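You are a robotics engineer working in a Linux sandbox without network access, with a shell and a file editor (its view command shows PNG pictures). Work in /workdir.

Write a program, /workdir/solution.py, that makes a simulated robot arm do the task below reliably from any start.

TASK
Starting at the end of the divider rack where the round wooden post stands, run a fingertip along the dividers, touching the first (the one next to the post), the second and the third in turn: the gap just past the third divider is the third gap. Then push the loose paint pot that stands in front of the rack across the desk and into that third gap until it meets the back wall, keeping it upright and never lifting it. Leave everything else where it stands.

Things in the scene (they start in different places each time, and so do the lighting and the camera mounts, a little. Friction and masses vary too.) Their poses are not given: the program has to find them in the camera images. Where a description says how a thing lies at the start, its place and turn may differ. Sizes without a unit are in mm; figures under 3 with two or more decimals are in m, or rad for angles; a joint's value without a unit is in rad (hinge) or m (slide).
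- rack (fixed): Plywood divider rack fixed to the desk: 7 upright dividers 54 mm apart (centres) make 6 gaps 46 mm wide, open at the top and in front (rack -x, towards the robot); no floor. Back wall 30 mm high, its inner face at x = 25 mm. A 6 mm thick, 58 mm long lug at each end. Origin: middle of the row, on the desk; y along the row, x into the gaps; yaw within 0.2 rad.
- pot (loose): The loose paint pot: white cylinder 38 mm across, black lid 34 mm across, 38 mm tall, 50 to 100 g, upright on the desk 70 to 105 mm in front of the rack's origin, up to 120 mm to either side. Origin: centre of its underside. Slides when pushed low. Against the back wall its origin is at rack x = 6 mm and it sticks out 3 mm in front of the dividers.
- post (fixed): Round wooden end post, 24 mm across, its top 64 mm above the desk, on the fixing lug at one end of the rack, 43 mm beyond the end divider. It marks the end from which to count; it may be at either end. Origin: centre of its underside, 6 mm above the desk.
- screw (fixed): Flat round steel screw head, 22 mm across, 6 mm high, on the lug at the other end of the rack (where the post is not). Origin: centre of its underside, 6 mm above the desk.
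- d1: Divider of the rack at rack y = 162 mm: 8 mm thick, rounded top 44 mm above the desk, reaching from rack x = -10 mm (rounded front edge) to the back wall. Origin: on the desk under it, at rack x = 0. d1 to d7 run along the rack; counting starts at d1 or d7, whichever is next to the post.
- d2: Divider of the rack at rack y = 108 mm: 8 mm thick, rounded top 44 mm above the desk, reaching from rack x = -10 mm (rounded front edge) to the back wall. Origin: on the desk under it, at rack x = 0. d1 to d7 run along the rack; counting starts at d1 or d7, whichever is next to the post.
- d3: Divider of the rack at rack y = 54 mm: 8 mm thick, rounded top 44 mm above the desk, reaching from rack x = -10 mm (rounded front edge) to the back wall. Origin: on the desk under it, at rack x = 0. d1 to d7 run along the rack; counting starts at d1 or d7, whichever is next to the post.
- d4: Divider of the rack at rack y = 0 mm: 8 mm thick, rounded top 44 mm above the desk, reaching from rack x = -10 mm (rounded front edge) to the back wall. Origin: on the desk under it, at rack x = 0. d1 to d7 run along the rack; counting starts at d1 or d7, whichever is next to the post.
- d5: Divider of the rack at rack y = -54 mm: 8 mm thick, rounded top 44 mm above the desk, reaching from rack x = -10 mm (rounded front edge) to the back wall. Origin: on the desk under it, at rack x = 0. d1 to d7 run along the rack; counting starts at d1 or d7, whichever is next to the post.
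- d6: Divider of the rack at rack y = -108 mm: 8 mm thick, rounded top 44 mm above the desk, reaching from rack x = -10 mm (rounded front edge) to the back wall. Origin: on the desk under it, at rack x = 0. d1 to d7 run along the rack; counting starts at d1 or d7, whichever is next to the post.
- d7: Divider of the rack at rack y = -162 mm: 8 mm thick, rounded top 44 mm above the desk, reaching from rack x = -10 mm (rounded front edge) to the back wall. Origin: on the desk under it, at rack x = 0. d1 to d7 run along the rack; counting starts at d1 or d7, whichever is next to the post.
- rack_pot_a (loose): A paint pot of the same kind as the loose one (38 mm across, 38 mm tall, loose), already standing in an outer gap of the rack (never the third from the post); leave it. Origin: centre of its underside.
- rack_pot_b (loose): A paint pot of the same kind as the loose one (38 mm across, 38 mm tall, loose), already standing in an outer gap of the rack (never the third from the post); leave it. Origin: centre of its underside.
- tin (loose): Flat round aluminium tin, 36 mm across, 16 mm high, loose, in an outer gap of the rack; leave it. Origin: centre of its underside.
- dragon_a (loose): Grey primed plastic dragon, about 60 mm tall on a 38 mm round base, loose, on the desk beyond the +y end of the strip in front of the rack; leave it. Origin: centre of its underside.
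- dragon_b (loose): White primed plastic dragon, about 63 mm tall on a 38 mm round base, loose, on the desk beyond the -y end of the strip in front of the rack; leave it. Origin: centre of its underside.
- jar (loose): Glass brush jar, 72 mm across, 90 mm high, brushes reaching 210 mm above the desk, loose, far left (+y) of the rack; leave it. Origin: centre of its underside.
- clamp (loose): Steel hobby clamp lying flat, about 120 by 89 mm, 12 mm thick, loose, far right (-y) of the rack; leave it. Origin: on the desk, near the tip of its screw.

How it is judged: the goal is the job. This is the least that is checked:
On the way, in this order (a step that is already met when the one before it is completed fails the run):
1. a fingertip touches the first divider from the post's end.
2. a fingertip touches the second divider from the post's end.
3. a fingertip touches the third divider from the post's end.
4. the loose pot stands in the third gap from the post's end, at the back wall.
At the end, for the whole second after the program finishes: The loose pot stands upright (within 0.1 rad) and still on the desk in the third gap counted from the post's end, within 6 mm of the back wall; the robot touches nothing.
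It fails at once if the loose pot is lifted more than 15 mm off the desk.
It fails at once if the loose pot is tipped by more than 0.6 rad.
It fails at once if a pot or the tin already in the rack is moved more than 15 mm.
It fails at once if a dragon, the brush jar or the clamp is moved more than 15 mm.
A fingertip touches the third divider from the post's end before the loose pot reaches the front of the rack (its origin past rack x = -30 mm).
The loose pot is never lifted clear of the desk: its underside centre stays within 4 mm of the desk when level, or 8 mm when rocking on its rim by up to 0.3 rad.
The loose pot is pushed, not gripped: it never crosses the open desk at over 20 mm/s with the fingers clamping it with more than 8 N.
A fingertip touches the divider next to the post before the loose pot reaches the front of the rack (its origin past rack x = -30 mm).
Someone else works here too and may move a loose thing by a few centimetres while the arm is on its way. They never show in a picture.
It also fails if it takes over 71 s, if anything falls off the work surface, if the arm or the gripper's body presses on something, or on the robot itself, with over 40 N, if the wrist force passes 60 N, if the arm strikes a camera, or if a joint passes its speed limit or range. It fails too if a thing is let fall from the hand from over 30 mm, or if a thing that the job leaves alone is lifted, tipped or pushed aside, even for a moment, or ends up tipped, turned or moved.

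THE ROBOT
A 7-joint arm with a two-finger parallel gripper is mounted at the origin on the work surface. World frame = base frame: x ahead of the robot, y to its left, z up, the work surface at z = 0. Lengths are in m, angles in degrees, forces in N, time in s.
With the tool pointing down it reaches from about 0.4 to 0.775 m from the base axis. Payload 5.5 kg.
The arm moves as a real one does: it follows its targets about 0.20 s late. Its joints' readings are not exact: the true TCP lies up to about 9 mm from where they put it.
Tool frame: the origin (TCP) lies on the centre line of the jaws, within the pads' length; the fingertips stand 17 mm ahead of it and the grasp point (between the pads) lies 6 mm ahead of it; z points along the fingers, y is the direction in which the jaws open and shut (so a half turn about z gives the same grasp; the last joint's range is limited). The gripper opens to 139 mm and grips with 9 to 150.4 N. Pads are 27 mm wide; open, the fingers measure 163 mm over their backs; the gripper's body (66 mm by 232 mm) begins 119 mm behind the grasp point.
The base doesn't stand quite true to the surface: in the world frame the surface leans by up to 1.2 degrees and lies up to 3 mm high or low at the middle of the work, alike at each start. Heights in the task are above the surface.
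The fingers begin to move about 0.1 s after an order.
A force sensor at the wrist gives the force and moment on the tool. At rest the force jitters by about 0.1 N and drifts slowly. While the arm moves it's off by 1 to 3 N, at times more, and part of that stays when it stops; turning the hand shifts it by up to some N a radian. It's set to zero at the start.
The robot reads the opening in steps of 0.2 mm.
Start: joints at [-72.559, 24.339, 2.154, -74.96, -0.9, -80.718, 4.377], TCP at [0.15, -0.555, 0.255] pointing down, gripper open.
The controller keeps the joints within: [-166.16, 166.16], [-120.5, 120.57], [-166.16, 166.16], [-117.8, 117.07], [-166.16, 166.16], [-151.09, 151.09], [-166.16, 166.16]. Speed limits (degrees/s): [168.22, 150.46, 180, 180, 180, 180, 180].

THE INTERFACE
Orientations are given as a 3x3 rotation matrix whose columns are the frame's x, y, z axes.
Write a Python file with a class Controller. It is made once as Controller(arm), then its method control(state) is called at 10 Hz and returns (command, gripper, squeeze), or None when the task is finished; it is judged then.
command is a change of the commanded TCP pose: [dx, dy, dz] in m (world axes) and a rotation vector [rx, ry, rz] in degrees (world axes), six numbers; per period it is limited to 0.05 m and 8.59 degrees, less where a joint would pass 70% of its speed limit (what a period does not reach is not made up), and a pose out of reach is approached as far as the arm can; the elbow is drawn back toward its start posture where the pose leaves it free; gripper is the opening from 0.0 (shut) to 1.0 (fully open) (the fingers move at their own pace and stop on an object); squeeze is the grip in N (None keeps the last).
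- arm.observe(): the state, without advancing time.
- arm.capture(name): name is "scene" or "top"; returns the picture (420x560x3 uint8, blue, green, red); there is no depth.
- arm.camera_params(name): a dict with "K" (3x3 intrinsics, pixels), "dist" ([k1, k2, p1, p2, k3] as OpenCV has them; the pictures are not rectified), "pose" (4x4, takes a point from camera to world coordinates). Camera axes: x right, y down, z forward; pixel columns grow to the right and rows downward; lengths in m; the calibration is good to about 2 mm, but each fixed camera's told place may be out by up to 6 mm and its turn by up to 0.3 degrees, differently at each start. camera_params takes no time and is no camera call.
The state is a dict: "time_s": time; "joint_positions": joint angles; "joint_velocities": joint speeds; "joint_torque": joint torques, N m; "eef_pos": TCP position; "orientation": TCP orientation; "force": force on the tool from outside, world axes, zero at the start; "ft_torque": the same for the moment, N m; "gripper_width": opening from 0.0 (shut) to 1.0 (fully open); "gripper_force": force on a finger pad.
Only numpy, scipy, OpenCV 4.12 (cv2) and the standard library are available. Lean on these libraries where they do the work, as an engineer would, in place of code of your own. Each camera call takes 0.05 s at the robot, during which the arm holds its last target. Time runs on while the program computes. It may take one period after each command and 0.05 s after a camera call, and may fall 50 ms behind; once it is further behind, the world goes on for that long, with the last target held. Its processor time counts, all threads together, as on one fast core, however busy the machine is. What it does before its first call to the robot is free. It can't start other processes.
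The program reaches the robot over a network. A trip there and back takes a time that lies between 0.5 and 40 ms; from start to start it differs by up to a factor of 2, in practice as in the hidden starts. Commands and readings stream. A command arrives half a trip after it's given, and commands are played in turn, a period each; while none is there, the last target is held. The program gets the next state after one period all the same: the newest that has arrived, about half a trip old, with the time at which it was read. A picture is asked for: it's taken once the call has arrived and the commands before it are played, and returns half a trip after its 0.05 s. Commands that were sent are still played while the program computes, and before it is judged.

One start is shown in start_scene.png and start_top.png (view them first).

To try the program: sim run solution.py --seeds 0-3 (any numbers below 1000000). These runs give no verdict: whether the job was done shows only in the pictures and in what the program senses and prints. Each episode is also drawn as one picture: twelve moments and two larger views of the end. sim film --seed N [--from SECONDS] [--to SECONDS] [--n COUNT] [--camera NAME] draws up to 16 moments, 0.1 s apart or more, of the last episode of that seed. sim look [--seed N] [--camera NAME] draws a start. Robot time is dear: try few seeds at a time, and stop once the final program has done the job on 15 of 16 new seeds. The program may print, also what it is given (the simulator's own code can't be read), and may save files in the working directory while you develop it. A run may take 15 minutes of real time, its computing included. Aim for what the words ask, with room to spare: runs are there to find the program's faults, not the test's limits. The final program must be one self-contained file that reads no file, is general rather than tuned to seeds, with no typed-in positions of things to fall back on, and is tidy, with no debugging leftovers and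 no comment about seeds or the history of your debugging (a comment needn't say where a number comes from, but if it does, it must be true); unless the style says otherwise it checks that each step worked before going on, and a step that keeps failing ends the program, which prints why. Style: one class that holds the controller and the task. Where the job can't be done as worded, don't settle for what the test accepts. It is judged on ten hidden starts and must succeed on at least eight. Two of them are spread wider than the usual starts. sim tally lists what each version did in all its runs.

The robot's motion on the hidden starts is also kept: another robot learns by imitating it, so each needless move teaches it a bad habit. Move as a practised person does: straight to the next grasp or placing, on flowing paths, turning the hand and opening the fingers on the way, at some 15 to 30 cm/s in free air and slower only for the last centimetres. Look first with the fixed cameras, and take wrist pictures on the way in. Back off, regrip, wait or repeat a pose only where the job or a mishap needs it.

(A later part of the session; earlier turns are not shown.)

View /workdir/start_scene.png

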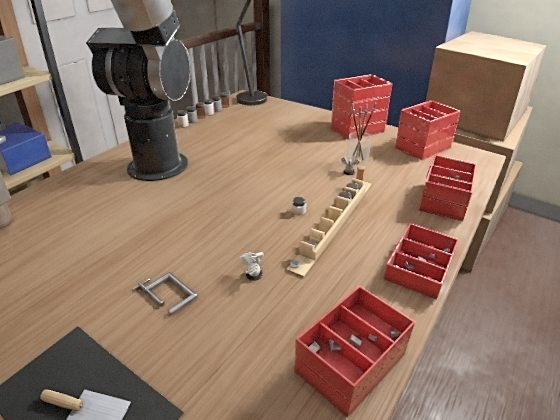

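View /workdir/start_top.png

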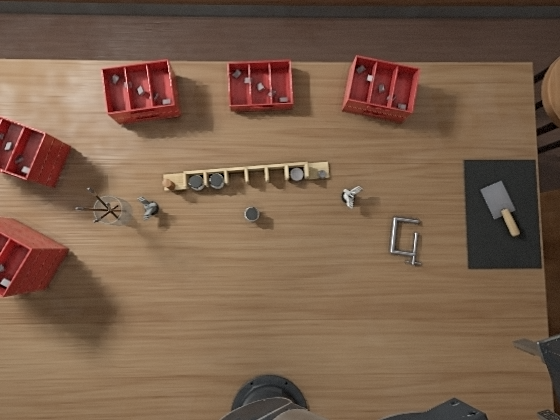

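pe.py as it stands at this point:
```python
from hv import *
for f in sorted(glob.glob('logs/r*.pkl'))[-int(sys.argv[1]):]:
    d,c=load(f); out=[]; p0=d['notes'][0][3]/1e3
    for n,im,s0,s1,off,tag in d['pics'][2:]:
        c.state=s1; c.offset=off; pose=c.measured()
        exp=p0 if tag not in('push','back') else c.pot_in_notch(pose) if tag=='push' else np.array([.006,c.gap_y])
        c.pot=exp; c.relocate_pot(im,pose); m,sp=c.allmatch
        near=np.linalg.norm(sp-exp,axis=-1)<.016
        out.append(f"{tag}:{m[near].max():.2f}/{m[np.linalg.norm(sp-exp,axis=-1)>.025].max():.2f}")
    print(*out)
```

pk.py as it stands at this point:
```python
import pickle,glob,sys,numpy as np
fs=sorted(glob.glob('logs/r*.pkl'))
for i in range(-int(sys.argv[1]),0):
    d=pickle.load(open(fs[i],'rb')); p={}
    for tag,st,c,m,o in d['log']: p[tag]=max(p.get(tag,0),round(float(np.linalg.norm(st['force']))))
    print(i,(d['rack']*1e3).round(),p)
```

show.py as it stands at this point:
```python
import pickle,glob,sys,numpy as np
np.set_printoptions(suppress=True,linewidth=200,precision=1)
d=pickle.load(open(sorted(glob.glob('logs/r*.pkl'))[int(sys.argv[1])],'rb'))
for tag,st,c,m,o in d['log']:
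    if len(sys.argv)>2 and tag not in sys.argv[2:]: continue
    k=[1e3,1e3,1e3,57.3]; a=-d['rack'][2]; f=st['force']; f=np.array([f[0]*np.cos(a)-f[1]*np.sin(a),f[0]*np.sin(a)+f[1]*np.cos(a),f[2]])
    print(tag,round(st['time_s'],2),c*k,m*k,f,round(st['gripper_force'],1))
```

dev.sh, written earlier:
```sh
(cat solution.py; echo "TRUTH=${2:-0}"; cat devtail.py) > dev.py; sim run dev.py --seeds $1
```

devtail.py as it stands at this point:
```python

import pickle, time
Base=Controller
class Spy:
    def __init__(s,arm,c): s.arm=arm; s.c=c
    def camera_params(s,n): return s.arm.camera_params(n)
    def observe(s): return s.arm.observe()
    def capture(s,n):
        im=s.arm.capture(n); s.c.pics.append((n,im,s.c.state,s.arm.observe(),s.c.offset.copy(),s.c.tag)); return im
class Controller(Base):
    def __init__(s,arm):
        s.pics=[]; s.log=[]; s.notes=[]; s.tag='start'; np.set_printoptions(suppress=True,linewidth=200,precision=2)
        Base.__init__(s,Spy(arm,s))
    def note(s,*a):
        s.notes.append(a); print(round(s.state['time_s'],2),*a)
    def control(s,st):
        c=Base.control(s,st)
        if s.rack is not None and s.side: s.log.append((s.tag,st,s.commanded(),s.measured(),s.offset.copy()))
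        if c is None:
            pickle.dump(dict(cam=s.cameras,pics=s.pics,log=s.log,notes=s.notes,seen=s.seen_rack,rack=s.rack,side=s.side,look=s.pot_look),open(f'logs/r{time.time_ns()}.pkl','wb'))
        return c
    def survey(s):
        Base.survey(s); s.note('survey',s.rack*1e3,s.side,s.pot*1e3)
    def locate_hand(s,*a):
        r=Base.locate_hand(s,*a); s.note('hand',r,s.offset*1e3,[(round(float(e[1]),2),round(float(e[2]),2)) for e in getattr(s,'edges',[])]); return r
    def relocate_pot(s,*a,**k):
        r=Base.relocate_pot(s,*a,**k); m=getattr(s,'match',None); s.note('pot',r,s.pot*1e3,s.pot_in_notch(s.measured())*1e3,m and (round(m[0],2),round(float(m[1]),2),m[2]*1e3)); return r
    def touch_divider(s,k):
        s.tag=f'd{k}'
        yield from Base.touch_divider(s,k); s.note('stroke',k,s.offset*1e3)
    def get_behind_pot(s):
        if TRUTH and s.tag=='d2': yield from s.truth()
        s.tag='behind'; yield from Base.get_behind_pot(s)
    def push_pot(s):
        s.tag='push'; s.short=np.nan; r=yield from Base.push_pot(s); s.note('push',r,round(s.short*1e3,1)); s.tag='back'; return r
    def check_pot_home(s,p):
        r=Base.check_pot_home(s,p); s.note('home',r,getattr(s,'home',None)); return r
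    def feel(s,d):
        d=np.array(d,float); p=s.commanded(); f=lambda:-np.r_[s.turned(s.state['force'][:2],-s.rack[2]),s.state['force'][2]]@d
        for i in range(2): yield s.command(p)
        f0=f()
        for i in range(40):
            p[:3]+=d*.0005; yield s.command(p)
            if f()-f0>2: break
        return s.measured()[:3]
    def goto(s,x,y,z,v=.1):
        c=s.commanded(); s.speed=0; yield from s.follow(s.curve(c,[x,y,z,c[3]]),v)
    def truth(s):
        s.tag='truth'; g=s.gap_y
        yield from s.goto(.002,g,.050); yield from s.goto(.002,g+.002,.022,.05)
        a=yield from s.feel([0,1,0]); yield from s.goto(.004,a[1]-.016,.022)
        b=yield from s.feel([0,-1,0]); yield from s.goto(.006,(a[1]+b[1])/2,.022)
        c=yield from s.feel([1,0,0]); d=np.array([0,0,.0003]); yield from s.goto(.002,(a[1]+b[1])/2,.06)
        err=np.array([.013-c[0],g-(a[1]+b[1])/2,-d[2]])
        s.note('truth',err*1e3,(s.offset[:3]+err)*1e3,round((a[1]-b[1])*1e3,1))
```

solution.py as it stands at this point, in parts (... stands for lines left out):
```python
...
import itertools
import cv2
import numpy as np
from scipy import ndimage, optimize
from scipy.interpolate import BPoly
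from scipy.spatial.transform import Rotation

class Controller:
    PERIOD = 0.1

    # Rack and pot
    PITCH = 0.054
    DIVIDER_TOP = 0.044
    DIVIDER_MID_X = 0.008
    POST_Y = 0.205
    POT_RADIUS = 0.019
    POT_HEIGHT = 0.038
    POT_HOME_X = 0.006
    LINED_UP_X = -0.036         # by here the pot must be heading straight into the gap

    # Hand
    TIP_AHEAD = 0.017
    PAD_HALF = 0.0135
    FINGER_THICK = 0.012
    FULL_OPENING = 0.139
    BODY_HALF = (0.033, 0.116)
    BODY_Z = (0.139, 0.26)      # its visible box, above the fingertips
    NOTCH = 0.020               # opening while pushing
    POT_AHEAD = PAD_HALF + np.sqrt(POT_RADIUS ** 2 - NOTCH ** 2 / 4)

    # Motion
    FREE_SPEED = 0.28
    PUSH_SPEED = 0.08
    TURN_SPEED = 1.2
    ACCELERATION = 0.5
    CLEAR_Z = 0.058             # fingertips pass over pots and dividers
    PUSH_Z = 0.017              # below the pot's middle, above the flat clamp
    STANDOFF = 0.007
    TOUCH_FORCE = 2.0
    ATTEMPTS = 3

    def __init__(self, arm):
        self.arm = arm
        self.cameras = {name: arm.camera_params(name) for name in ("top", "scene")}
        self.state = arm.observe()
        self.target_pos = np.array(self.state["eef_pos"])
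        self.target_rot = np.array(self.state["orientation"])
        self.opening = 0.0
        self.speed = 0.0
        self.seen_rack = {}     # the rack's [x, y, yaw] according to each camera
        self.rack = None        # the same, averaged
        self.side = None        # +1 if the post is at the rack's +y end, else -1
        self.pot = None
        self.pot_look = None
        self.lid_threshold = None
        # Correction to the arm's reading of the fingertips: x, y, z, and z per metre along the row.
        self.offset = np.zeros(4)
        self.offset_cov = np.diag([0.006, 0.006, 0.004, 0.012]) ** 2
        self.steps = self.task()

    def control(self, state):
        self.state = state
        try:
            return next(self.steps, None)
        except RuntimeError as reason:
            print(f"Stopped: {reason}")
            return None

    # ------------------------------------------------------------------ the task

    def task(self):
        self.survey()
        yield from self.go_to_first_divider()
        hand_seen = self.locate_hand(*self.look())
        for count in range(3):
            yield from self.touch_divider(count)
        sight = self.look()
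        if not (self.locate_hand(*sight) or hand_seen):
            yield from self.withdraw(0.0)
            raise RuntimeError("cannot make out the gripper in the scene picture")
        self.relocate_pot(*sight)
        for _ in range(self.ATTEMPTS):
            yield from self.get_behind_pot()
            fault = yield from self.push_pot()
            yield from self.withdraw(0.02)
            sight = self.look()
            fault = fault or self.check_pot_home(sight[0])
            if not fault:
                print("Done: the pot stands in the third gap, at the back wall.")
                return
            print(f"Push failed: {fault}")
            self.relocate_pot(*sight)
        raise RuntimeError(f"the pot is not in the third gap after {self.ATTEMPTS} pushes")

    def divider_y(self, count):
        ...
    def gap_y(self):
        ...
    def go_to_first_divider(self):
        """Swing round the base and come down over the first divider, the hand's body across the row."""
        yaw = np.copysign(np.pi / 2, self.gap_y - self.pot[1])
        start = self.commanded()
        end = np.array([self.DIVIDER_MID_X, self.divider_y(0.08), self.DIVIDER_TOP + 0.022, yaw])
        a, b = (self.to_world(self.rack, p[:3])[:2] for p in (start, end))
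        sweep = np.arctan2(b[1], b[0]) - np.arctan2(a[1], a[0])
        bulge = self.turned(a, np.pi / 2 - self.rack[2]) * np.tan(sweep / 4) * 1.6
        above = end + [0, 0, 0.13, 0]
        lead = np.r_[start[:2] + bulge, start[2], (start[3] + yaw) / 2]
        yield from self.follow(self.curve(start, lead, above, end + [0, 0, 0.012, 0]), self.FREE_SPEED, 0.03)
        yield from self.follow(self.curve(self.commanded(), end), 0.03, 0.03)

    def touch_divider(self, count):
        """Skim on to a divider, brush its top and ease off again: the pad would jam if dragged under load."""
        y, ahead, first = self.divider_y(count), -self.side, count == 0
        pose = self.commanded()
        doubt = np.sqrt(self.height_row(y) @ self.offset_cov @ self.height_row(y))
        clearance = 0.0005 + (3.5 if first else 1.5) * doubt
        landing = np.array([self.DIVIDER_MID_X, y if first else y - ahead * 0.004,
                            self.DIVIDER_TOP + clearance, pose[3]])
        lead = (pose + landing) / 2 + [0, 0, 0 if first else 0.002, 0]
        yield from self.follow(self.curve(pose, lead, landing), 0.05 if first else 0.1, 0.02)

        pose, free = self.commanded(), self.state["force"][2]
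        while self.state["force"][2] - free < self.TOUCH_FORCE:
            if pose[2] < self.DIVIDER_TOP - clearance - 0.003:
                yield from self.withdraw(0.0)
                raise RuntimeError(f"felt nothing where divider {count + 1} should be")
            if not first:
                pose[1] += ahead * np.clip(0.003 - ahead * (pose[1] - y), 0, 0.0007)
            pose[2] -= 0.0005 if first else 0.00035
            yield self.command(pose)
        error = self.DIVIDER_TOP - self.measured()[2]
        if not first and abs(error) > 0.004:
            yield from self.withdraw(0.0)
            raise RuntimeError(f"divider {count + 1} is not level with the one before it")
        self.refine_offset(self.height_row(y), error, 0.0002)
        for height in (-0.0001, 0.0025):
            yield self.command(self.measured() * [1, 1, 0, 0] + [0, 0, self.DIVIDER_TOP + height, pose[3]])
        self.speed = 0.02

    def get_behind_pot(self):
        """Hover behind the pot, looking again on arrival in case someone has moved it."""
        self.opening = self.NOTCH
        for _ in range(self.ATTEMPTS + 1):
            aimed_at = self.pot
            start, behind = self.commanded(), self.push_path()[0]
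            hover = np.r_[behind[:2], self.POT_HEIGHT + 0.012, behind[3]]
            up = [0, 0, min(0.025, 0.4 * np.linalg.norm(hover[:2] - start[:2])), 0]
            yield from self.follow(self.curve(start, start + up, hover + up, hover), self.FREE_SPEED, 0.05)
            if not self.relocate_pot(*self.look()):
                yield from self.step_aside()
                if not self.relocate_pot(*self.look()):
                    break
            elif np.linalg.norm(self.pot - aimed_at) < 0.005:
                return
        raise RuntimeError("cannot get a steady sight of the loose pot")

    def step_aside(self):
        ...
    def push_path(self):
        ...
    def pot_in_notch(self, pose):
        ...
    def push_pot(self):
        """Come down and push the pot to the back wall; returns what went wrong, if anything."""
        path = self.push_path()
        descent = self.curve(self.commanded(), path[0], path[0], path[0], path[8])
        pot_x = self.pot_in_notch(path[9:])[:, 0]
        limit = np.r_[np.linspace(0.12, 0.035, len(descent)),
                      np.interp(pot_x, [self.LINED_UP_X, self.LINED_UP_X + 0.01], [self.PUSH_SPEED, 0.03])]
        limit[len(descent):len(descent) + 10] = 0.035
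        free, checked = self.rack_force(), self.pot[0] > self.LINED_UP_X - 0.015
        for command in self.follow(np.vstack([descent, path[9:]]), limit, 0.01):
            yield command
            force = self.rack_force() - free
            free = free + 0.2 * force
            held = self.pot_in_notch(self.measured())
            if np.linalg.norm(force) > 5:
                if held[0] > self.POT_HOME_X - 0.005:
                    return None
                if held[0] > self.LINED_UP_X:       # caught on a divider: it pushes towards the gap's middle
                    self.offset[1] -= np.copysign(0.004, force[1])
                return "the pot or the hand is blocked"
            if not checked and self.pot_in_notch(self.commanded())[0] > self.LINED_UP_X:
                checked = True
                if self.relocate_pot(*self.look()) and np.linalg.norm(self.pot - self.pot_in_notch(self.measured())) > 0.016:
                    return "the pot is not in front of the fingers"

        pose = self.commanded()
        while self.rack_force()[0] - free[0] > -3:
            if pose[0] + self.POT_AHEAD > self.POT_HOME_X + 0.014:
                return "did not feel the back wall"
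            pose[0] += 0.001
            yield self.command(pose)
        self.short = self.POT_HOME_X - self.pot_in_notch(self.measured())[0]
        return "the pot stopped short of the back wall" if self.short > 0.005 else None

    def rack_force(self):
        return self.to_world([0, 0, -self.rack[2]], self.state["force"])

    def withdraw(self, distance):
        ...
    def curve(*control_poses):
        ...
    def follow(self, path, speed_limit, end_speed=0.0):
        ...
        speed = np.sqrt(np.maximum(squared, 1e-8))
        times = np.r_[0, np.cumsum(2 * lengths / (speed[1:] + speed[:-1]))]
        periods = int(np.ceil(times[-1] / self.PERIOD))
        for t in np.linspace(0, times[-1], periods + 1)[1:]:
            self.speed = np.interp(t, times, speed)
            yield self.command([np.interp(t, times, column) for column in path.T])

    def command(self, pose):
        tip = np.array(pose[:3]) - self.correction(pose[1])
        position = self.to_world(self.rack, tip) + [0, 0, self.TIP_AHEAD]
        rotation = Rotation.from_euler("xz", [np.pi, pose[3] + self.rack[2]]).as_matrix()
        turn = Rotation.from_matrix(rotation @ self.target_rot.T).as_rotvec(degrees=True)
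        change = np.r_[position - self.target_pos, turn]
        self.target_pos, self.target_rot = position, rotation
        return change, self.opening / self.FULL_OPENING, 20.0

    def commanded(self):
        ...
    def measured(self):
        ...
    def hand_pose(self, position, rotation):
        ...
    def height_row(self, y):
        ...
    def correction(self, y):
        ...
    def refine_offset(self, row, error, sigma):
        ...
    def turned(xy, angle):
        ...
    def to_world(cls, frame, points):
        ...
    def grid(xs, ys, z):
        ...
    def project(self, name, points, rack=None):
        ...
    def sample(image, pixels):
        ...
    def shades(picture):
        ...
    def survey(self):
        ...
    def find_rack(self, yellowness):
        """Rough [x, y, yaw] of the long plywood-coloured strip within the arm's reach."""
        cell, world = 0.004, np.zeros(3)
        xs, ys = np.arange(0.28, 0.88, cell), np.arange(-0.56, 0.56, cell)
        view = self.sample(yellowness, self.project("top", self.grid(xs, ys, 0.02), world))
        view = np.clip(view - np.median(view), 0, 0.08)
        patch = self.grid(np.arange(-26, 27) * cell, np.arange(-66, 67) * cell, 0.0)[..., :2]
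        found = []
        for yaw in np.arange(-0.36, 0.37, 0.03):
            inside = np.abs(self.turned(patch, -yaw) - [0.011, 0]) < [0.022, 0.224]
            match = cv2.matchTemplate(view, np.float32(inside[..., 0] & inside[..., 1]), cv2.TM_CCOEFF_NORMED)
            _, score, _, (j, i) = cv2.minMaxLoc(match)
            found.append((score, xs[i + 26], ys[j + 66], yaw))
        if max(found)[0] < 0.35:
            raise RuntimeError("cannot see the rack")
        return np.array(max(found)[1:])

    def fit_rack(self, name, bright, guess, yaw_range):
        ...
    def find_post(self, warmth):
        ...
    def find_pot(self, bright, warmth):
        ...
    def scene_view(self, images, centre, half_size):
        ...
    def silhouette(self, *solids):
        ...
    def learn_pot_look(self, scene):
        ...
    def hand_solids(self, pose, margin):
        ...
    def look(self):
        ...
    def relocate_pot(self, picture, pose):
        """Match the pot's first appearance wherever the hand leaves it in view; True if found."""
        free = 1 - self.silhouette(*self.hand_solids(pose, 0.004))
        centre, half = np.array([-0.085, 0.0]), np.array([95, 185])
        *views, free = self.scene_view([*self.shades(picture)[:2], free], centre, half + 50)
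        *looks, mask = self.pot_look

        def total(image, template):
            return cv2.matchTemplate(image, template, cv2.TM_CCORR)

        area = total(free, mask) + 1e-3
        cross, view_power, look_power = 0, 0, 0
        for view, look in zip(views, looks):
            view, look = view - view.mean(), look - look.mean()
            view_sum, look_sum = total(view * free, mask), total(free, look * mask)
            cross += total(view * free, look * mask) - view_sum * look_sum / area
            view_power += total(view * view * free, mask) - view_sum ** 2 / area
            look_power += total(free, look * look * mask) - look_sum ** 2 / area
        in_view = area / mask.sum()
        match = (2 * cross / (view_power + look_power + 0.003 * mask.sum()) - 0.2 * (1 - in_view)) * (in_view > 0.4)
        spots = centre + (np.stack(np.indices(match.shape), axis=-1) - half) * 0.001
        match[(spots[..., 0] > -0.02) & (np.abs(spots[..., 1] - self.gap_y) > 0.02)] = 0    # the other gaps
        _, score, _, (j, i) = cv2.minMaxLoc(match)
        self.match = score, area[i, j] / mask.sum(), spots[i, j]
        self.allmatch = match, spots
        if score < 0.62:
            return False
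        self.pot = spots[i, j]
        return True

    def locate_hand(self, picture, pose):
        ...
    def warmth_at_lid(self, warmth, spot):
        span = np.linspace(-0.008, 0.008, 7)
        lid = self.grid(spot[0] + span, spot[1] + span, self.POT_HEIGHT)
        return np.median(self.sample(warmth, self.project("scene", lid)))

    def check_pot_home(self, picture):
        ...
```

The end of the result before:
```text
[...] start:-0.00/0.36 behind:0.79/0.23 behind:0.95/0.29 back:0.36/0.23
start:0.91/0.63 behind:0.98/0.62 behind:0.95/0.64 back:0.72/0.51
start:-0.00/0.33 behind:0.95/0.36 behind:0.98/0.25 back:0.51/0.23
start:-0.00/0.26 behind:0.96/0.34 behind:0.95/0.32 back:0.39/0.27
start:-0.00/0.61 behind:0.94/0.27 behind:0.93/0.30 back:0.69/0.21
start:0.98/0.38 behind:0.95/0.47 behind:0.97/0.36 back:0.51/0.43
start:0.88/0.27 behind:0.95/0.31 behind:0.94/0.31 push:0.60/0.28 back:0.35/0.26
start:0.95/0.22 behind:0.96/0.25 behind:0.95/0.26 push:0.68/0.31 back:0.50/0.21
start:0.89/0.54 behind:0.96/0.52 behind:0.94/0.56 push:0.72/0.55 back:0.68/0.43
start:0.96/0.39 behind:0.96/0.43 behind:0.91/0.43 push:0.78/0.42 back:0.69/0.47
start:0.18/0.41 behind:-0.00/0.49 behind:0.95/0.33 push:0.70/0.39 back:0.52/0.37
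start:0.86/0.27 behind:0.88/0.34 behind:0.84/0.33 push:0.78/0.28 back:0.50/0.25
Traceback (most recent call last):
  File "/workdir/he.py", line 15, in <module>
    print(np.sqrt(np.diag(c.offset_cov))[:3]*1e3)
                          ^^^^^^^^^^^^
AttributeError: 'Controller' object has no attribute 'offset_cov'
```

```bash
cd /workdir; cp solution.py s0.py; for w in 2 3; do sed "s/for view, look in zip(views, looks):/for view, look, weight in zip(views, looks, (1, $w)):/; s/view, look = view - view.mean(), look - look.mean()/view, look = weight * (view - view.mean()), weight * (look - look.mean())/" s0.py > solution.py; echo w $w; python3 pe.py 12; done
```

```text
w 2
start:-0.00/0.44 behind:0.81/0.34 behind:0.96/0.25 back:0.39/0.24
start:0.90/0.47 behind:0.98/0.49 behind:0.94/0.47 back:0.67/0.41
start:-0.00/0.34 behind:0.94/0.30 behind:0.98/0.20 back:0.46/0.18
start:-0.00/0.26 behind:0.96/0.33 behind:0.95/0.32 back:0.44/0.23
start:-0.00/0.54 behind:0.94/0.21 behind:0.93/0.26 back:0.67/0.18
start:0.99/0.43 behind:0.96/0.48 behind:0.98/0.40 back:0.55/0.47
start:0.88/0.28 behind:0.95/0.29 behind:0.94/0.32 push:0.56/0.25 back:0.35/0.23
start:0.95/0.19 behind:0.97/0.25 behind:0.95/0.21 push:0.68/0.27 back:0.43/0.22
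start:0.87/0.46 behind:0.96/0.46 behind:0.94/0.46 push:0.70/0.46 back:0.62/0.39
start:0.96/0.34 behind:0.95/0.40 behind:0.90/0.39 push:0.76/0.35 back:0.64/0.44
start:0.18/0.42 behind:-0.00/0.48 behind:0.95/0.32 push:0.69/0.36 back:0.52/0.39
start:0.84/0.25 behind:0.88/0.29 behind:0.83/0.29 push:0.74/0.23 back:0.51/0.16
w 3
start:-0.00/0.51 behind:0.83/0.42 behind:0.97/0.27 back:0.41/0.25
start:0.89/0.33 behind:0.99/0.37 behind:0.93/0.36 back:0.63/0.33
start:-0.00/0.34 behind:0.93/0.26 behind:0.98/0.21 back:0.43/0.17
start:-0.00/0.28 behind:0.96/0.34 behind:0.96/0.32 back:0.47/0.24
start:-0.00/0.47 behind:0.94/0.25 behind:0.93/0.29 back:0.66/0.17
start:0.99/0.49 behind:0.96/0.51 behind:0.98/0.46 back:0.58/0.52
start:0.88/0.30 behind:0.95/0.29 behind:0.94/0.33 push:0.53/0.23 back:0.39/0.22
start:0.95/0.25 behind:0.97/0.26 behind:0.95/0.25 push:0.67/0.28 back:0.38/0.25
start:0.85/0.37 behind:0.96/0.41 behind:0.93/0.37 push:0.68/0.37 back:0.54/0.35
start:0.96/0.32 behind:0.95/0.36 behind:0.89/0.36 push:0.74/0.28 back:0.60/0.40
start:0.18/0.42 behind:-0.00/0.47 behind:0.96/0.36 push:0.67/0.39 back:0.52/0.41
start:0.81/0.29 behind:0.88/0.28 behind:0.82/0.30 push:0.71/0.23 back:0.51/0.13
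```

```bash
cd /workdir; cp s0.py solution.py; python3 - <<'E'
s=open('solution.py').read()
def rep(a,b):
    global s
    assert a in s,a
    s=s.replace(a,b)
rep("for view, look in zip(views, looks):","for view, look, weight in zip(views, looks, (1, 2)):")
rep("view, look = view - view.mean(), look - look.mean()","view, look = weight * (view - view.mean()), weight * (look - look.mean())")
rep("""        _, score, _, (j, i) = cv2.minMaxLoc(match)
        self.match = score, area""","""        if match.max() < 0.66:      # a poor likeness only counts where the pot is expected
            match[np.linalg.norm(spots - self.pot, axis=-1) > 0.012] = 0
        _, score, _, (j, i) = cv2.minMaxLoc(match)
        self.match = score, area""")
rep("if score < 0.62:","if score < 0.35:")
rep("""            held = self.pot_in_notch(self.measured())
""","""            held = self.pot_in_notch(self.measured())
            if self.measured()[2] < self.PUSH_Z + 0.005:
                self.pot = held
""")
rep("""np.linalg.norm(self.pot - self.pot_in_notch(self.measured())) > 0.016:""","""np.linalg.norm(self.pot - held) > 0.02:""")
open('solution.py','w').write(s)
E
sh dev.sh 5,8,9,12,13,14 1 | grep -v drawn; python3 pk.py 6
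```

```text
seed 5: ran (26.0 s, 0.15 s of it while the program computed)
  peaks (forces smoothed over 0.04 s; joint_speed as a share of its limit): {'wrist_N': 12.72, 'joint_speed': 0.37}
  printed:
    0.0 survey [592.6  150.16 -88.85] 1 [-71.  92.]
    5.17 hand True [-0.84 -0.07 -0.47  0.  ] [(3.99, 0.0), (0.0, 0.94), (-1.25, 0.2), (0.5, 1.25), (-0.5, 0.29)]
    7.97 stroke 0 [-0.91  0.05 -0.59  0.  ]
    9.37 stroke 1 [-0.94  0.09 -0.63  7.76]
    10.87 stroke 2 [-0.94  0.1  -0.64  7.43]
    10.93 hand True [-1.43  1.97 -0.64  7.43] [(4.22, 0.0), (0.75, 0.9), (-0.25, 0.29), (-0.75, 1.0), (-0.25, 0.39)]
    10.93 pot True [-71.  92.] [ 7.39 27.85] (0.99, 1.0, array([-71.,  92.]))
    18.4 truth [-1.63  2.96 -0.3 ] [-3.05  4.93 -0.94] 19.1
    19.47 pot True [-71.  92.] [-67.12  90.94] (0.95, 1.0, array([-71.,  92.]))
    21.73 pot True [-45.  25.] [-38.51  25.78] (0.66, 0.53, array([-45.,  25.]))
    23.93 push None -3.6
    24.69 home None (np.float32(0.115773216), np.float32(0.3523305))
    Done: the pot stands in the third gap, at the back wall.
seed 8: ran (25.94 s, 0.19 s of it while the program computed)
  peaks (forces smoothed over 0.04 s; joint_speed as a share of its limit): {'wrist_N': 22.25, 'joint_speed': 0.34}
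  printed:
    0.0 survey [590.21  65.45 112.67] 1 [-98.  75.]
    4.86 hand True [ 1.7  -1.22 -3.44  0.  ] [(2.67, 0.0), (1.0, 0.41), (0.0, 0.16), (2.25, 0.76), (0.75, 0.3)]
    8.06 stroke 0 [ 2.62 -3.41 -1.31  0.  ]
    9.86 stroke 1 [ 2.62 -3.4  -1.32  1.38]
    11.56 stroke 2 [ 2.64 -3.45 -1.28  4.12]
    11.62 hand True [ 2.57 -2.38 -1.28  4.05] [(3.08, 0.0), (1.5, 0.93), (-0.75, 0.29), (0.25, 0.99), (-0.25, 0.48)]
    11.62 pot True [-98.  75.] [ 8.36 25.92] (0.97, 1.0, array([-98.,  75.]))
    18.59 truth [ 0.28  3.44 -0.3 ] [ 2.85  1.05 -1.58] 19.1
    19.85 pot True [-98.  75.] [-95.71  73.24] (0.95, 1.0, array([-98.,  75.]))
    21.87 pot True [-46.  33.] [-40.63  26.1 ] (0.67, 0.58, array([-46.,  33.]))
    23.87 push None -1.6
    24.63 home None (np.float32(0.10855988), np.float32(0.24574795))
    Done: the pot stands in the third gap, at the back wall.
seed 9: ran (24.98 s, 0.13 s of it while the program computed)
  peaks (forces smoothed over 0.04 s; joint_speed as a share of its limit): {'wrist_N': 21.54, 'joint_speed': 0.37}
  printed:
    0.0 survey [563.55  28.04 109.76] 1 [-75. 114.]
    4.67 hand True [3.94 3.46 2.38 0.  ] [(4.88, 0.0), (2.0, 1.16), (2.75, 0.75), (-1.5, 1.78), (0.25, 1.22)]
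    6.77 stroke 0 [ 2.47  7.39 -1.47  0.  ]
    8.37 stroke 1 [ 2.45  7.42 -1.5   5.55]
    9.87 stroke 2 [ 2.46  7.39 -1.48  7.02]
    9.93 hand True [ 2.14  9.08 -1.47  7.04] [(4.87, 0.0), (0.5, 2.25), (0.0, 0.64), (-0.75, 2.24), (-0.25, 0.96)]
    9.93 pot True [-75. 114.] [ 7.68 27.7 ] (0.98, 1.0, array([-75., 114.]))
    17.29 truth [ 0.75  1.35 -0.3 ] [ 2.9  10.43 -1.77] 19.1
    18.46 pot True [-75. 114.] [-71.27 113.65] (0.91, 1.0, array([-75., 114.]))
    21.02 pot True [-39.  24.] [-39.36  26.  ] (0.72, 0.66, array([-39.,  24.]))
    22.92 push None -1.0
    23.68 home None (np.float32(0.083343655), np.float32(0.28697067))
    Done: the pot stands in the third gap, at the back wall.
seed 12: ran (24.2 s, 0.14 s of it while the program computed)
  peaks (forces smoothed over 0.04 s; joint_speed as a share of its limit): {'wrist_N': 20.02, 'joint_speed': 0.38}
  printed:
    0.0 survey [ 497.93  156.96 -131.34] -1 [-95. -21.]
    3.98 hand True [1.07 5.09 0.28 0.  ] [(4.11, 0.0), (2.75, 1.57), (1.25, 0.6), (-1.5, 1.15), (0.25, 0.86)]
    6.28 stroke 0 [-1.4   7.87 -2.95  0.  ]
    8.07 stroke 1 [-1.38  7.85 -2.91  6.27]
    9.68 stroke 2 [-1.39  7.85 -2.92  6.89]
    9.74 hand True [-0.95  7.85 -2.93  6.91] [(4.72, 0.0), (0.75, 1.74), (0.0, 0.43), (0.25, 2.01), (0.25, 0.76)]
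    9.74 pot True [-95. -21.] [  8.1  -85.73] (0.98, 1.0, array([-95., -21.]))
    17.4 truth [ 2.59 -3.21 -0.3 ] [ 1.64  4.64 -3.23] 19.1
    18.97 pot True [-95. -21.] [-92.42 -23.58] (0.98, 1.0, array([-95., -21.]))
    20.43 pot True [-45. -32.] [-42.07 -26.71] (0.69, 0.57, array([-45., -32.]))
    22.13 push None 1.4
    22.89 home None (np.float32(0.25294355), np.float32(0.35589093))
    Done: the pot stands in the third gap, at the back wall.
seed 13: ran (24.94 s, 0.08 s of it while the program computed)
  peaks (forces smoothed over 0.04 s; joint_speed as a share of its limit): {'wrist_N': 14.77, 'joint_speed': 0.36}
  printed:
    0.0 survey [574.96  59.1  -97.72] -1 [-89.  75.]
    3.77 hand True [3.24 5.71 0.25 0.  ] [(4.42, 0.0), (3.5, 2.02), (2.75, 1.41), (-2.0, 1.35), (1.25, 1.05)]
    5.97 stroke 0 [ 0.48  8.99 -3.74  0.  ]
    7.78 stroke 1 [ 0.51  8.96 -3.7   7.11]
    9.38 stroke 2 [ 0.5   8.97 -3.71  7.57]
    9.44 hand True [ 0.5   9.12 -3.71  7.58] [(4.62, 0.0), (0.25, 2.09), (-0.25, 1.67), (-0.25, 1.95), (0.25, 0.6)]
    9.44 pot False [-89.  75.] [  8.01 -85.14] (0.0, 1.0, array([-180., -185.]))
    16.84 truth [ 0.71 -0.31 -0.3 ] [ 1.21  8.82 -4.01] 19.1
    18.11 pot True [-89.  75.] [-85.2   74.17] (0.91, 1.0, array([-89.,  75.]))
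    20.88 pot True [-40. -32.] [-38.9  -27.91] (0.71, 0.6, array([-40., -32.]))
    22.88 push None -1.3
    23.63 home None (np.float32(0.08091676), np.float32(0.27125597))
    Done: the pot stands in the third gap, at the back wall.
seed 14: ran (22.92 s, 0.07 s of it while the program computed)
  peaks (forces smoothed over 0.04 s; joint_speed as a share of its limit): {'wrist_N': 22.46, 'joint_speed': 0.35}
  printed:
    0.0 survey [514.25 -78.46 148.21] 1 [-79. -25.]
    4.27 hand True [-0.91  4.1   3.05  0.  ] [(4.11, 0.0), (0.75, 1.17), (2.25, 0.2), (-2.25, 1.23), (-1.25, 0.51)]
    6.17 stroke 0 [-3.7   9.27 -2.1   0.  ]
    7.67 stroke 1 [-3.72  9.31 -2.14  8.82]
    9.17 stroke 2 [-3.71  9.29 -2.13  9.87]
    9.23 hand True [-3.09 10.41 -2.12  9.9 ] [(4.5, 0.0), (0.5, 1.52), (0.75, 0.42), (-0.75, 1.4), (0.5, 0.62)]
    9.23 pot True [-79. -25.] [ 8.18 86.  ] (0.86, 1.0, array([-79., -25.]))
    15.93 truth [ 2.21  2.19 -0.3 ] [-0.89 12.6  -2.42] 18.9
    17.0 pot True [-79. -25.] [-75.23 -25.12] (0.91, 0.77, array([-79., -25.]))
    19.06 pot True [-39.  29.] [-37.77  27.46] (0.78, 0.7, array([-39.,  29.]))
    20.86 push None 0.2
    21.62 home None (np.float32(0.1770806), np.float32(0.3262223))
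    Done: the pot stands in the third gap, at the back wall.
6 run
-6 [ 498.  157. -131.] {'start': 2, 'd0': 19, 'd1': 19, 'd2': 21, 'truth': 18, 'behind': 2, 'push': 2, 'back': 11}
-5 [593. 150. -89.] {'start': 3, 'd0': 13, 'd1': 9, 'd2': 9, 'truth': 7, 'behind': 2, 'push': 3, 'back': 13}
-4 [564.  28. 110.] {'start': 2, 'd0': 16, 'd1': 22, 'd2': 20, 'truth': 18, 'behind': 3, 'push': 2, 'back': 8}
-3 [590.  65. 113.] {'start': 2, 'd0': 11, 'd1': 21, 'd2': 22, 'truth': 21, 'behind': 3, 'push': 2, 'back': 11}
-2 [514. -78. 148.] {'start': 3, 'd0': 20, 'd1': 22, 'd2': 24, 'truth': 16, 'behind': 2, 'push': 2, 'back': 8}
-1 [575.  59. -98.] {'start': 2, 'd0': 16, 'd1': 12, 'd2': 12, 'truth': 10, 'behind': 2, 'push': 3, 'back': 13}
```

```bash
cd /workdir; python3 - <<'E'
s=open('solution.py').read()
def swap(name,nxt,new):
    global s
    a=s.index(f"    def {name}("); b=s.index(nxt,a+10) if nxt else len(s)
    s=s[:a]+new+s[b:]
def rep(a,b):
    global s
    assert a in s,a
    s=s.replace(a,b)
swap("touch_divider","    def get_behind_pot",'''    def touch_top(self, count):
        """Skim on to a divider, brush its top and ease off again: the pad would jam if dragged under load."""
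        y, ahead, first = self.divider_y(count), -self.side, count == 0
        start = self.commanded()
        doubt = np.sqrt(self.height_row(y) @ self.offset_cov @ self.height_row(y))
        clearance = 0.0005 + (3.5 if first else 1.5) * doubt
        landing = np.array([self.DIVIDER_MID_X, y if first else y - ahead * 0.004,
                            self.DIVIDER_TOP + clearance, start[3]])
        lead = (start + landing) / 2 + [0, 0, 0 if first else 0.002, 0]
        yield from self.follow(self.curve(start, lead, landing), 0.05 if first else 0.1, 0.02)
        step, steps = ([0, 0, -0.0005, 0], 4 * clearance / 0.001) if first else ([0, ahead * 0.0007, -0.00035, 0], 15)
        if not (yield from self.creep(step, steps)):
            raise RuntimeError(f"felt nothing where divider {count + 1} should be")
        error = self.DIVIDER_TOP - self.measured()[2]
        if abs(error) > 0.001 + 4 * doubt:
            raise RuntimeError(f"what the fingertip met is not at the height of divider {count + 1}")
        self.refine_offset(self.height_row(y), error, 0.0002)
        for height in (-0.0001, 0.0025):
            yield self.command([*self.measured()[:2], self.DIVIDER_TOP + height, start[3]])

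    def touch_shoulder(self, count):
        """Run on just below the tops, still above the pots, until the fingertip meets a divider's rounded side."""
        y, ahead = self.divider_y(count), -self.side
        start = self.commanded()
        landing = np.array([self.DIVIDER_MID_X, y - ahead * (self.PAD_HALF + self.DIVIDER_RADIUS + 0.006),
                            self.DIVIDER_TOP - 0.002, start[3]])
        lead = landing + [0, -ahead * 0.006, 0.0055, 0]
        yield from self.follow(self.curve(start, lead, landing), 0.08, 0.015)
        if not (yield from self.creep([0, ahead * 0.0014, 0, 0], 15)):
            raise RuntimeError(f"felt nothing where divider {count + 1} should be")
        contact = self.measured()
        above_axis = np.clip(contact[2] - self.DIVIDER_TOP + self.DIVIDER_RADIUS, 0, self.DIVIDER_RADIUS)
        reach = self.PAD_HALF + np.sqrt(self.DIVIDER_RADIUS ** 2 - above_axis ** 2)
        error = y - ahead * reach - contact[1]
        if abs(error) > 0.012:
            raise RuntimeError(f"what the fingertip met is not at the place of divider {count + 1}")
        self.refine_offset([0, 1, 0, 0], error, 0.0004)
        for back, up in ((0.0, 0.0), (0.0015, 0.004)):
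            yield self.command([*(self.measured()[:3] + [0, -ahead * back, up]), start[3]])

''')
rep("""        for count in range(3):
            yield from self.touch_divider(count)
""","""        yield from self.touch_top(0)
        yield from self.touch_top(1)
        yield from self.touch_shoulder(2)
""")
rep("""            yield from self.withdraw(0.0)
            raise RuntimeError("cannot make out the gripper""","""            raise RuntimeError("cannot make out the gripper""")
rep("""        try:
            return next(self.steps, None)
        except RuntimeError as reason:
            print(f"Stopped: {reason}")
            return None
""","""        return next(self.steps, None)
""")
rep("""    def task(self):
        self.survey()
        yield from self.go_to_first_divider()
""","""    def task(self):
        try:
            self.survey()
            yield from self.count_dividers()
            yield from self.stow_pot()
            print("Done: the pot stands in the third gap, at the back wall.")
        except RuntimeError as reason:
            print(f"Stopped: {reason}")
            if self.pot is not None and self.measured()[2] < self.CLEAR_Z:
                yield from self.withdraw(0.0)

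    def count_dividers(self):
        yield from self.go_to_first_divider()
""")
rep("""        self.relocate_pot(*sight)
        for _ in range(self.ATTEMPTS):
""","""        self.relocate_pot(*sight)

    def stow_pot(self):
        for _ in range(self.ATTEMPTS):
""")
rep("""                print("Done: the pot stands in the third gap, at the back wall.")
                return
""","""                return
""")
rep("""        pose = self.commanded()
        while self.rack_force()[0] - free[0] > -3:
            if pose[0] + self.POT_AHEAD > self.POT_HOME_X + 0.014:
                return "did not feel the back wall"
            pose[0] += 0.001
            yield self.command(pose)
""","""        if not (yield from self.creep([0.001, 0, 0, 0], 18)):
            return "did not feel the back wall"
""")
rep("if self.short > 0.005 else","if self.short > 0.008 else")
rep("if held[0] > self.POT_HOME_X - 0.005:","if held[0] > self.POT_HOME_X - 0.008:")
rep("""    def command(self, pose):
""","""    def creep(self, step, most):
        \"\"\"Repeat a small step until the fingers feel something; True if they do within the most steps.\"\"\"
        pose, free = self.commanded(), self.state["force"]
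        self.speed = 0.02
        for _ in range(int(most)):
            pose = pose + step
            yield self.command(pose)
            if (self.state["gripper_force"] > self.PAD_TOUCH
                    or np.linalg.norm(self.state["force"] - free) > self.WRIST_TOUCH):
                return True
        return False

    def command(self, pose):
""")
rep("    TOUCH_FORCE = 2.0\n","    PAD_TOUCH = 1.0\n    WRIST_TOUCH = 4.0\n")
rep("    DIVIDER_MID_X","    DIVIDER_RADIUS = 0.004\n    DIVIDER_MID_X")
rep("NOTCH = 0.020 ","NOTCH = 0.018 ")
rep("POT_AHEAD = PAD_HALF + np.sqrt(POT_RADIUS ** 2 - NOTCH ** 2 / 4)","POT_AHEAD = 0.0285          # from the middle of the fingertips to the axis of a pot in the notch")
rep("self.opening = 0.0\n","self.opening = 0.002\n")
rep("np.median(self.sample(warmth, self.project(\"scene\", lid)))","np.percentile(self.sample(warmth, self.project(\"scene\", lid)), 30)")
open('solution.py','w').write(s)
s=open('devtail.py').read()
a=s.index("    def touch_divider"); b=s.index("    def get_behind_pot")
s=s[:a]+'''    def touch_top(s,k):
        s.tag=f'd{k}'
        yield from Base.touch_top(s,k); s.note('stroke',k,s.offset*1e3)
    def touch_shoulder(s,k):
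        s.tag=f'd{k}'
        yield from Base.touch_shoulder(s,k); s.note('stroke',k,s.offset*1e3)
'''+s[b:]
s=s.replace("        yield from s.goto(.002,g,.050);","        c=s.commanded(); yield from s.goto(c[0],c[1],.052); yield from s.goto(.002,g,.050);")
open('devtail.py','w').write(s)
E
sh dev.sh 8,12,15 1 | grep -v drawn; python3 pk.py 3; python3 show.py -1 d1 d2;  python3 show.py -2 d2
```

```text
seed 8: ran (26.52 s, 0.07 s of it while the program computed)
  peaks (forces smoothed over 0.04 s; joint_speed as a share of its limit): {'wrist_N': 21.07, 'joint_speed': 0.34}
  printed:
    0.0 survey [590.21  65.45 112.67] 1 [-98.  75.]
    4.86 hand True [ 1.7  -1.22 -3.44  0.  ] [(2.67, 0.0), (1.0, 0.41), (0.0, 0.16), (2.25, 0.76), (0.75, 0.3)]
    8.06 stroke 0 [ 2.62 -3.41 -1.31  0.  ]
    9.86 stroke 1 [ 2.62 -3.4  -1.32  1.46]
    11.66 stroke 2 [ 1.57  1.76 -1.33  1.23]
    11.72 hand True [ 1.78  1.73 -1.35  0.92] [(3.49, 0.0), (1.0, 0.93), (-0.5, 0.31), (1.5, 0.97), (0.0, 0.42)]
    11.72 pot True [-98.  75.] [ 7.1 42.3] (0.98, 1.0, array([-98.,  75.]))
    19.52 truth [ 1.78 -0.69 -0.3 ] [ 3.57  1.03 -1.65] 19.1
    20.78 pot True [-98.  75.] [-95.15  73.63] (0.94, 1.0, array([-98.,  75.]))
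    22.75 pot True [-41.  26.] [-40.57  26.06] (0.68, 0.64, array([-41.,  26.]))
    24.45 push None 1.1
    25.22 home None (np.float32(0.09728161), np.float32(0.23175406))
    Done: the pot stands in the third gap, at the back wall.
seed 12: ran (24.28 s, 0.12 s of it while the program computed)
  peaks (forces smoothed over 0.04 s; joint_speed as a share of its limit): {'wrist_N': 15.87, 'joint_speed': 0.38}
  printed:
    0.0 survey [ 497.93  156.96 -131.34] -1 [-95. -21.]
    3.97 hand True [1.32 4.97 0.12 0.  ] [(4.14, 0.0), (2.75, 1.58), (1.25, 0.61), (-1.5, 1.16), (0.5, 0.85)]
    6.27 stroke 0 [-1.12  7.71 -3.06  0.  ]
    8.07 stroke 1 [-1.09  7.68 -3.02  7.33]
    9.77 stroke 2 [ 0.95  3.93 -3.    6.98]
    9.83 hand True [ 1.11  3.99 -2.98  6.73] [(4.35, 0.0), (1.0, 1.63), (0.0, 0.31), (-0.75, 1.87), (-0.5, 0.48)]
    9.83 pot True [-95. -21.] [ 10.24 -99.02] (0.98, 0.99, array([-95., -21.]))
    17.38 truth [ 1.35  0.62 -0.3 ] [ 2.46  4.61 -3.28] 19.2
    18.95 pot True [-95. -21.] [-92.41 -23.68] (0.98, 1.0, array([-95., -21.]))
    20.42 pot True [-44. -29.] [-42.09 -26.68] (0.63, 0.58, array([-44., -29.]))
    22.22 push None 0.3
    22.98 home None (np.float32(0.1809023), np.float32(0.31929693))
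    Done: the pot stands in the third gap, at the back wall.
seed 15: ran (26.21 s, 0.07 s of it while the program computed)
  peaks (forces smoothed over 0.04 s; joint_speed as a share of its limit): {'wrist_N': 16.32, 'joint_speed': 0.36}
  printed:
    0.0 survey [ 634.58    8.12 -182.96] 1 [ -72. -116.]
    4.76 hand True [-2.27  2.96  1.64  0.  ] [(4.46, 0.0), (0.5, 0.84), (-0.75, 0.63), (-1.25, 1.37), (-1.5, 0.35)]
    7.06 stroke 0 [-3.93  5.86 -1.17  0.  ]
    8.76 stroke 1 [-3.95  5.9  -1.2   7.2 ]
    10.46 stroke 2 [-5.24  9.52 -1.22  6.97]
    10.53 hand True [-4.82  9.48 -1.23  6.69] [(4.82, 0.0), (0.25, 1.7), (-0.25, 0.76), (0.75, 2.62), (1.0, 1.25)]
    10.53 pot True [ -72. -116.] [ 7.3  99.05] (0.86, 1.0, array([ -72., -116.]))
    17.82 truth [ 3.47 -0.37 -0.3 ] [-1.34  9.11 -1.53] 18.9
    19.18 pot True [ -72. -116.] [ -68.4 -114.1] (0.89, 0.68, array([ -72., -116.]))
    22.55 pot True [-37.  29.] [-38.03  27.64] (0.78, 0.69, array([-37.,  29.]))
    24.15 push None 2.5
    24.91 home None (np.float32(0.04373449), np.float32(0.22102508))
    Done: the pot stands in the third gap, at the back wall.
3 run
-3 [ 498.  157. -131.] {'start': 2, 'd0': 16, 'd1': 16, 'd2': 13, 'truth': 7, 'behind': 2, 'push': 2, 'back': 12}
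-2 [590.  65. 113.] {'start': 2, 'd0': 11, 'd1': 21, 'd2': 19, 'truth': 10, 'behind': 2, 'push': 2, 'back': 9}
-1 [ 635.    8. -183.] {'start': 3, 'd0': 13, 'd1': 17, 'd2': 10, 'truth': 8, 'behind': 3, 'push': 2, 'back': 13}
d1 7.06 [  6.6 160.6  46.7  90. ] [  6.5 164.6  44.   90. ] [-4.4 -1.7  7.2] 3.5
d1 7.16 [  6.8 152.3  47.   90. ] [  7.1 164.9  44.7  90. ] [ 0.1 -0.8  0.1] 0.0
d1 7.26 [  7.1 143.   47.1  90. ] [  6.9 163.7  45.1  90.1] [-0.5 -1.  -0.4] 0.0
d1 7.36 [  7.4 133.6  46.9  90. ] [  6.2 159.8  45.4  90.1] [0.1 0.2 0. ] 0.0
d1 7.46 [  7.6 124.3  46.5  90. ] [  6.  152.2  46.   90.1] [-0.4 -0.4  0.2] 0.0
d1 7.56 [  7.9 116.   45.9  90. ] [  7.  142.9  47.   90.1] [-0.8 -0.6  0.6] 0.0
d1 7.66 [  8.  112.   45.5  90. ] [  7.7 133.2  47.4  90. ] [-1.  -1.1  0.5] 0.0
d1 7.76 [  8.  111.3  45.2  90. ] [  8.1 124.1  47.   90. ] [-0.5 -1.7 -0.1] 0.0
d1 7.86 [  8.  110.6  44.8  90. ] [  8.3 116.8  46.5  89.9] [ 0.5 -2.3  0.5] 0.0
d1 7.96 [  8.  109.9  44.5  90. ] [  8.3 112.9  46.   89.9] [-0.6 -1.4 -0.3] 0.0
d1 8.06 [  8.  109.2  44.1  90. ] [  8.2 111.4  45.5  90. ] [-0.6 -0.5  0.5] 0.0
d1 8.16 [  8.  108.5  43.8  90. ] [  8.4 110.2  45.3  90. ] [-0.5 -0.8  0.7] 0.0
d1 8.26 [  8.  107.8  43.4  90. ] [  8.6 109.2  45.3  90. ] [-0.4 -0.7  0.4] 0.0
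d1 8.36 [  8.  107.1  43.1  90. ] [  8.6 108.7  45.2  90. ] [-0.5 -0.7  0.2] 0.0
d1 8.46 [  8.  106.4  42.7  90. ] [  8.6 108.2  45.   90. ] [-0.5 -0.8  0.6] 0.0
d1 8.56 [  8.5 107.9  43.9  90. ] [  8.5 107.9  44.   90. ] [-1.5  1.6 12.8] 6.3
d1 8.66 [  8.5 107.9  46.5  90. ] [  8.5 107.9  44.   90. ] [-1.8  3.1 16.5] 8.2
d2 8.76 [  8.4 103.5  46.6  90. ] [  8.5 107.9  44.1  90. ] [-3.6  0.5  9. ] 4.4
d2 8.86 [ 8.3 95.9 46.6 90. ] [  8.5 107.8  44.6  90. ] [-0.5 -0.7  0.1] 0.0
d2 8.96 [ 8.1 88.1 45.9 90. ] [  8.1 106.5  45.   90.1] [-0.9 -0.3  0. ] 0.0
d2 9.06 [ 8.  80.8 44.  90. ] [  7.7 103.   45.1  90.2] [ 0.1 -0.1  0.1] 0.0
d2 9.16 [ 8.  77.5 42.  90. ] [ 7.4 95.8 45.4 90.1] [-0.1 -0.2  0.1] 0.0
d2 9.26 [ 8.  76.1 42.  90. ] [ 8.  87.9 45.5 90. ] [-0.2 -0.9  0.2] 0.0
d2 9.36 [ 8.  74.7 42.  90. ] [ 8.4 81.3 44.5 89.9] [-0.  -1.1 -0. ] 0.0
d2 9.46 [ 8.  73.3 42.  90. ] [ 8.2 77.7 43.1 89.9] [-0.8 -1.1 -0.2] 0.0
d2 9.56 [ 8.  71.9 42.  90. ] [ 8.1 76.  42.4 90. ] [-0.5 -0.9  0.1] 0.0
d2 9.66 [ 8.  70.5 42.  90. ] [ 7.9 74.8 42.  90. ] [-0.8 -0.7 -0.2] 0.0
d2 9.76 [ 8.  69.1 42.  90. ] [ 8.  73.4 42.1 90. ] [-0.6 -1.1  0.1] 0.0
d2 9.86 [ 8.  67.7 42.  90. ] [ 8.  71.9 42.2 90. ] [-0.6 -0.4  0.3] 0.0
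d2 9.96 [ 8.  66.3 42.  90. ] [ 8.1 70.4 42.3 90. ] [-0.4 -0.5  0.2] 0.0
d2 10.06 [ 8.  64.9 42.  90. ] [ 8.1 69.  42.2 90. ] [ 0.  -0.4  0.2] 0.0
d2 10.16 [ 8.  63.5 42.  90. ] [ 8.1 67.4 42.2 90. ] [-0.8 -0.5  0.1] 0.4
d2 10.26 [ 6.8 70.8 42.3 90. ] [ 6.8 70.8 42.3 90. ] [-0.5  4.2  0.7] 2.0
d2 10.36 [ 6.8 72.  46.3 90. ] [ 6.8 70.5 42.3 90. ] [-0.9  7.1  0.3] 3.2
d2 9.86 [  8.3 103.4  46.6 -90. ] [  8.3 107.7  44.1 -90. ] [-4.1  6.4 17.7] 8.9
d2 9.96 [  8.2  95.7  46.6 -90. ] [  8.4 107.5  44.3 -90. ] [0.2 2.4 1.3] 0.7
d2 10.06 [  8.1  88.   45.9 -90. ] [  7.8 106.1  44.6 -90. ] [-0.2  1.1 -0.2] 0.0
d2 10.16 [  8.   80.7  44.  -90. ] [  8.1 102.3  45.2 -89.9] [-0.1  1.2 -0.2] 0.0
d2 10.26 [  8.   77.5  42.  -90. ] [  8.2  95.7  45.9 -89.9] [0.9 0.7 0.3] 0.0
d2 10.36 [  8.   76.1  42.  -90. ] [  7.9  87.9  45.7 -90. ] [-0.   0.4  0.1] 0.0
d2 10.46 [  8.   74.7  42.  -90. ] [  8.1  81.5  44.5 -90.1] [-0.1 -0.  -0.3] 0.0
d2 10.56 [  8.   73.3  42.  -90. ] [  8.2  77.8  43.7 -90.1] [-0.2 -0.1 -0.2] 0.0
d2 10.66 [  8.   71.9  42.  -90. ] [  8.3  76.1  43.3 -90. ] [0.  0.5 0.4] 0.0
d2 10.76 [  8.   70.5  42.  -90. ] [  8.3  74.9  43.1 -90. ] [-0.1  0.3 -0.1] 0.0
d2 10.86 [  8.   69.1  42.  -90. ] [  8.2  73.5  42.9 -90. ] [-0.1  0.2 -0.2] 0.0
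d2 10.96 [  8.   67.7  42.  -90. ] [  8.2  72.   42.6 -90. ] [-0.2  0.4  0.1] 0.0
d2 11.06 [  8.   66.3  42.  -90. ] [  8.   70.5  42.4 -90. ] [ 0.   0.4 -0.4] 0.0
d2 11.16 [  8.   64.9  42.  -90. ] [  7.9  69.   42.2 -90. ] [ 0.   0.6 -0.3] 0.0
d2 11.26 [  8.   63.5  42.  -90. ] [  7.9  67.6  42.2 -90. ] [ 0.2  0.6 -0.1] 0.0
d2 11.36 [  8.   62.1  42.  -90. ] [  7.9  66.2  42.  -90. ] [ 0.   1.  -0.2] 0.7
d2 11.46 [  6.9  70.9  42.  -90. ] [  6.9  70.9  42.  -90. ] [-0.3  6.3  2.4] 3.1
d2 11.56 [  7.   72.1  45.9 -90. ] [  7.   70.6  41.9 -90. ] [-0.4  9.1  3.5] 4.8
```

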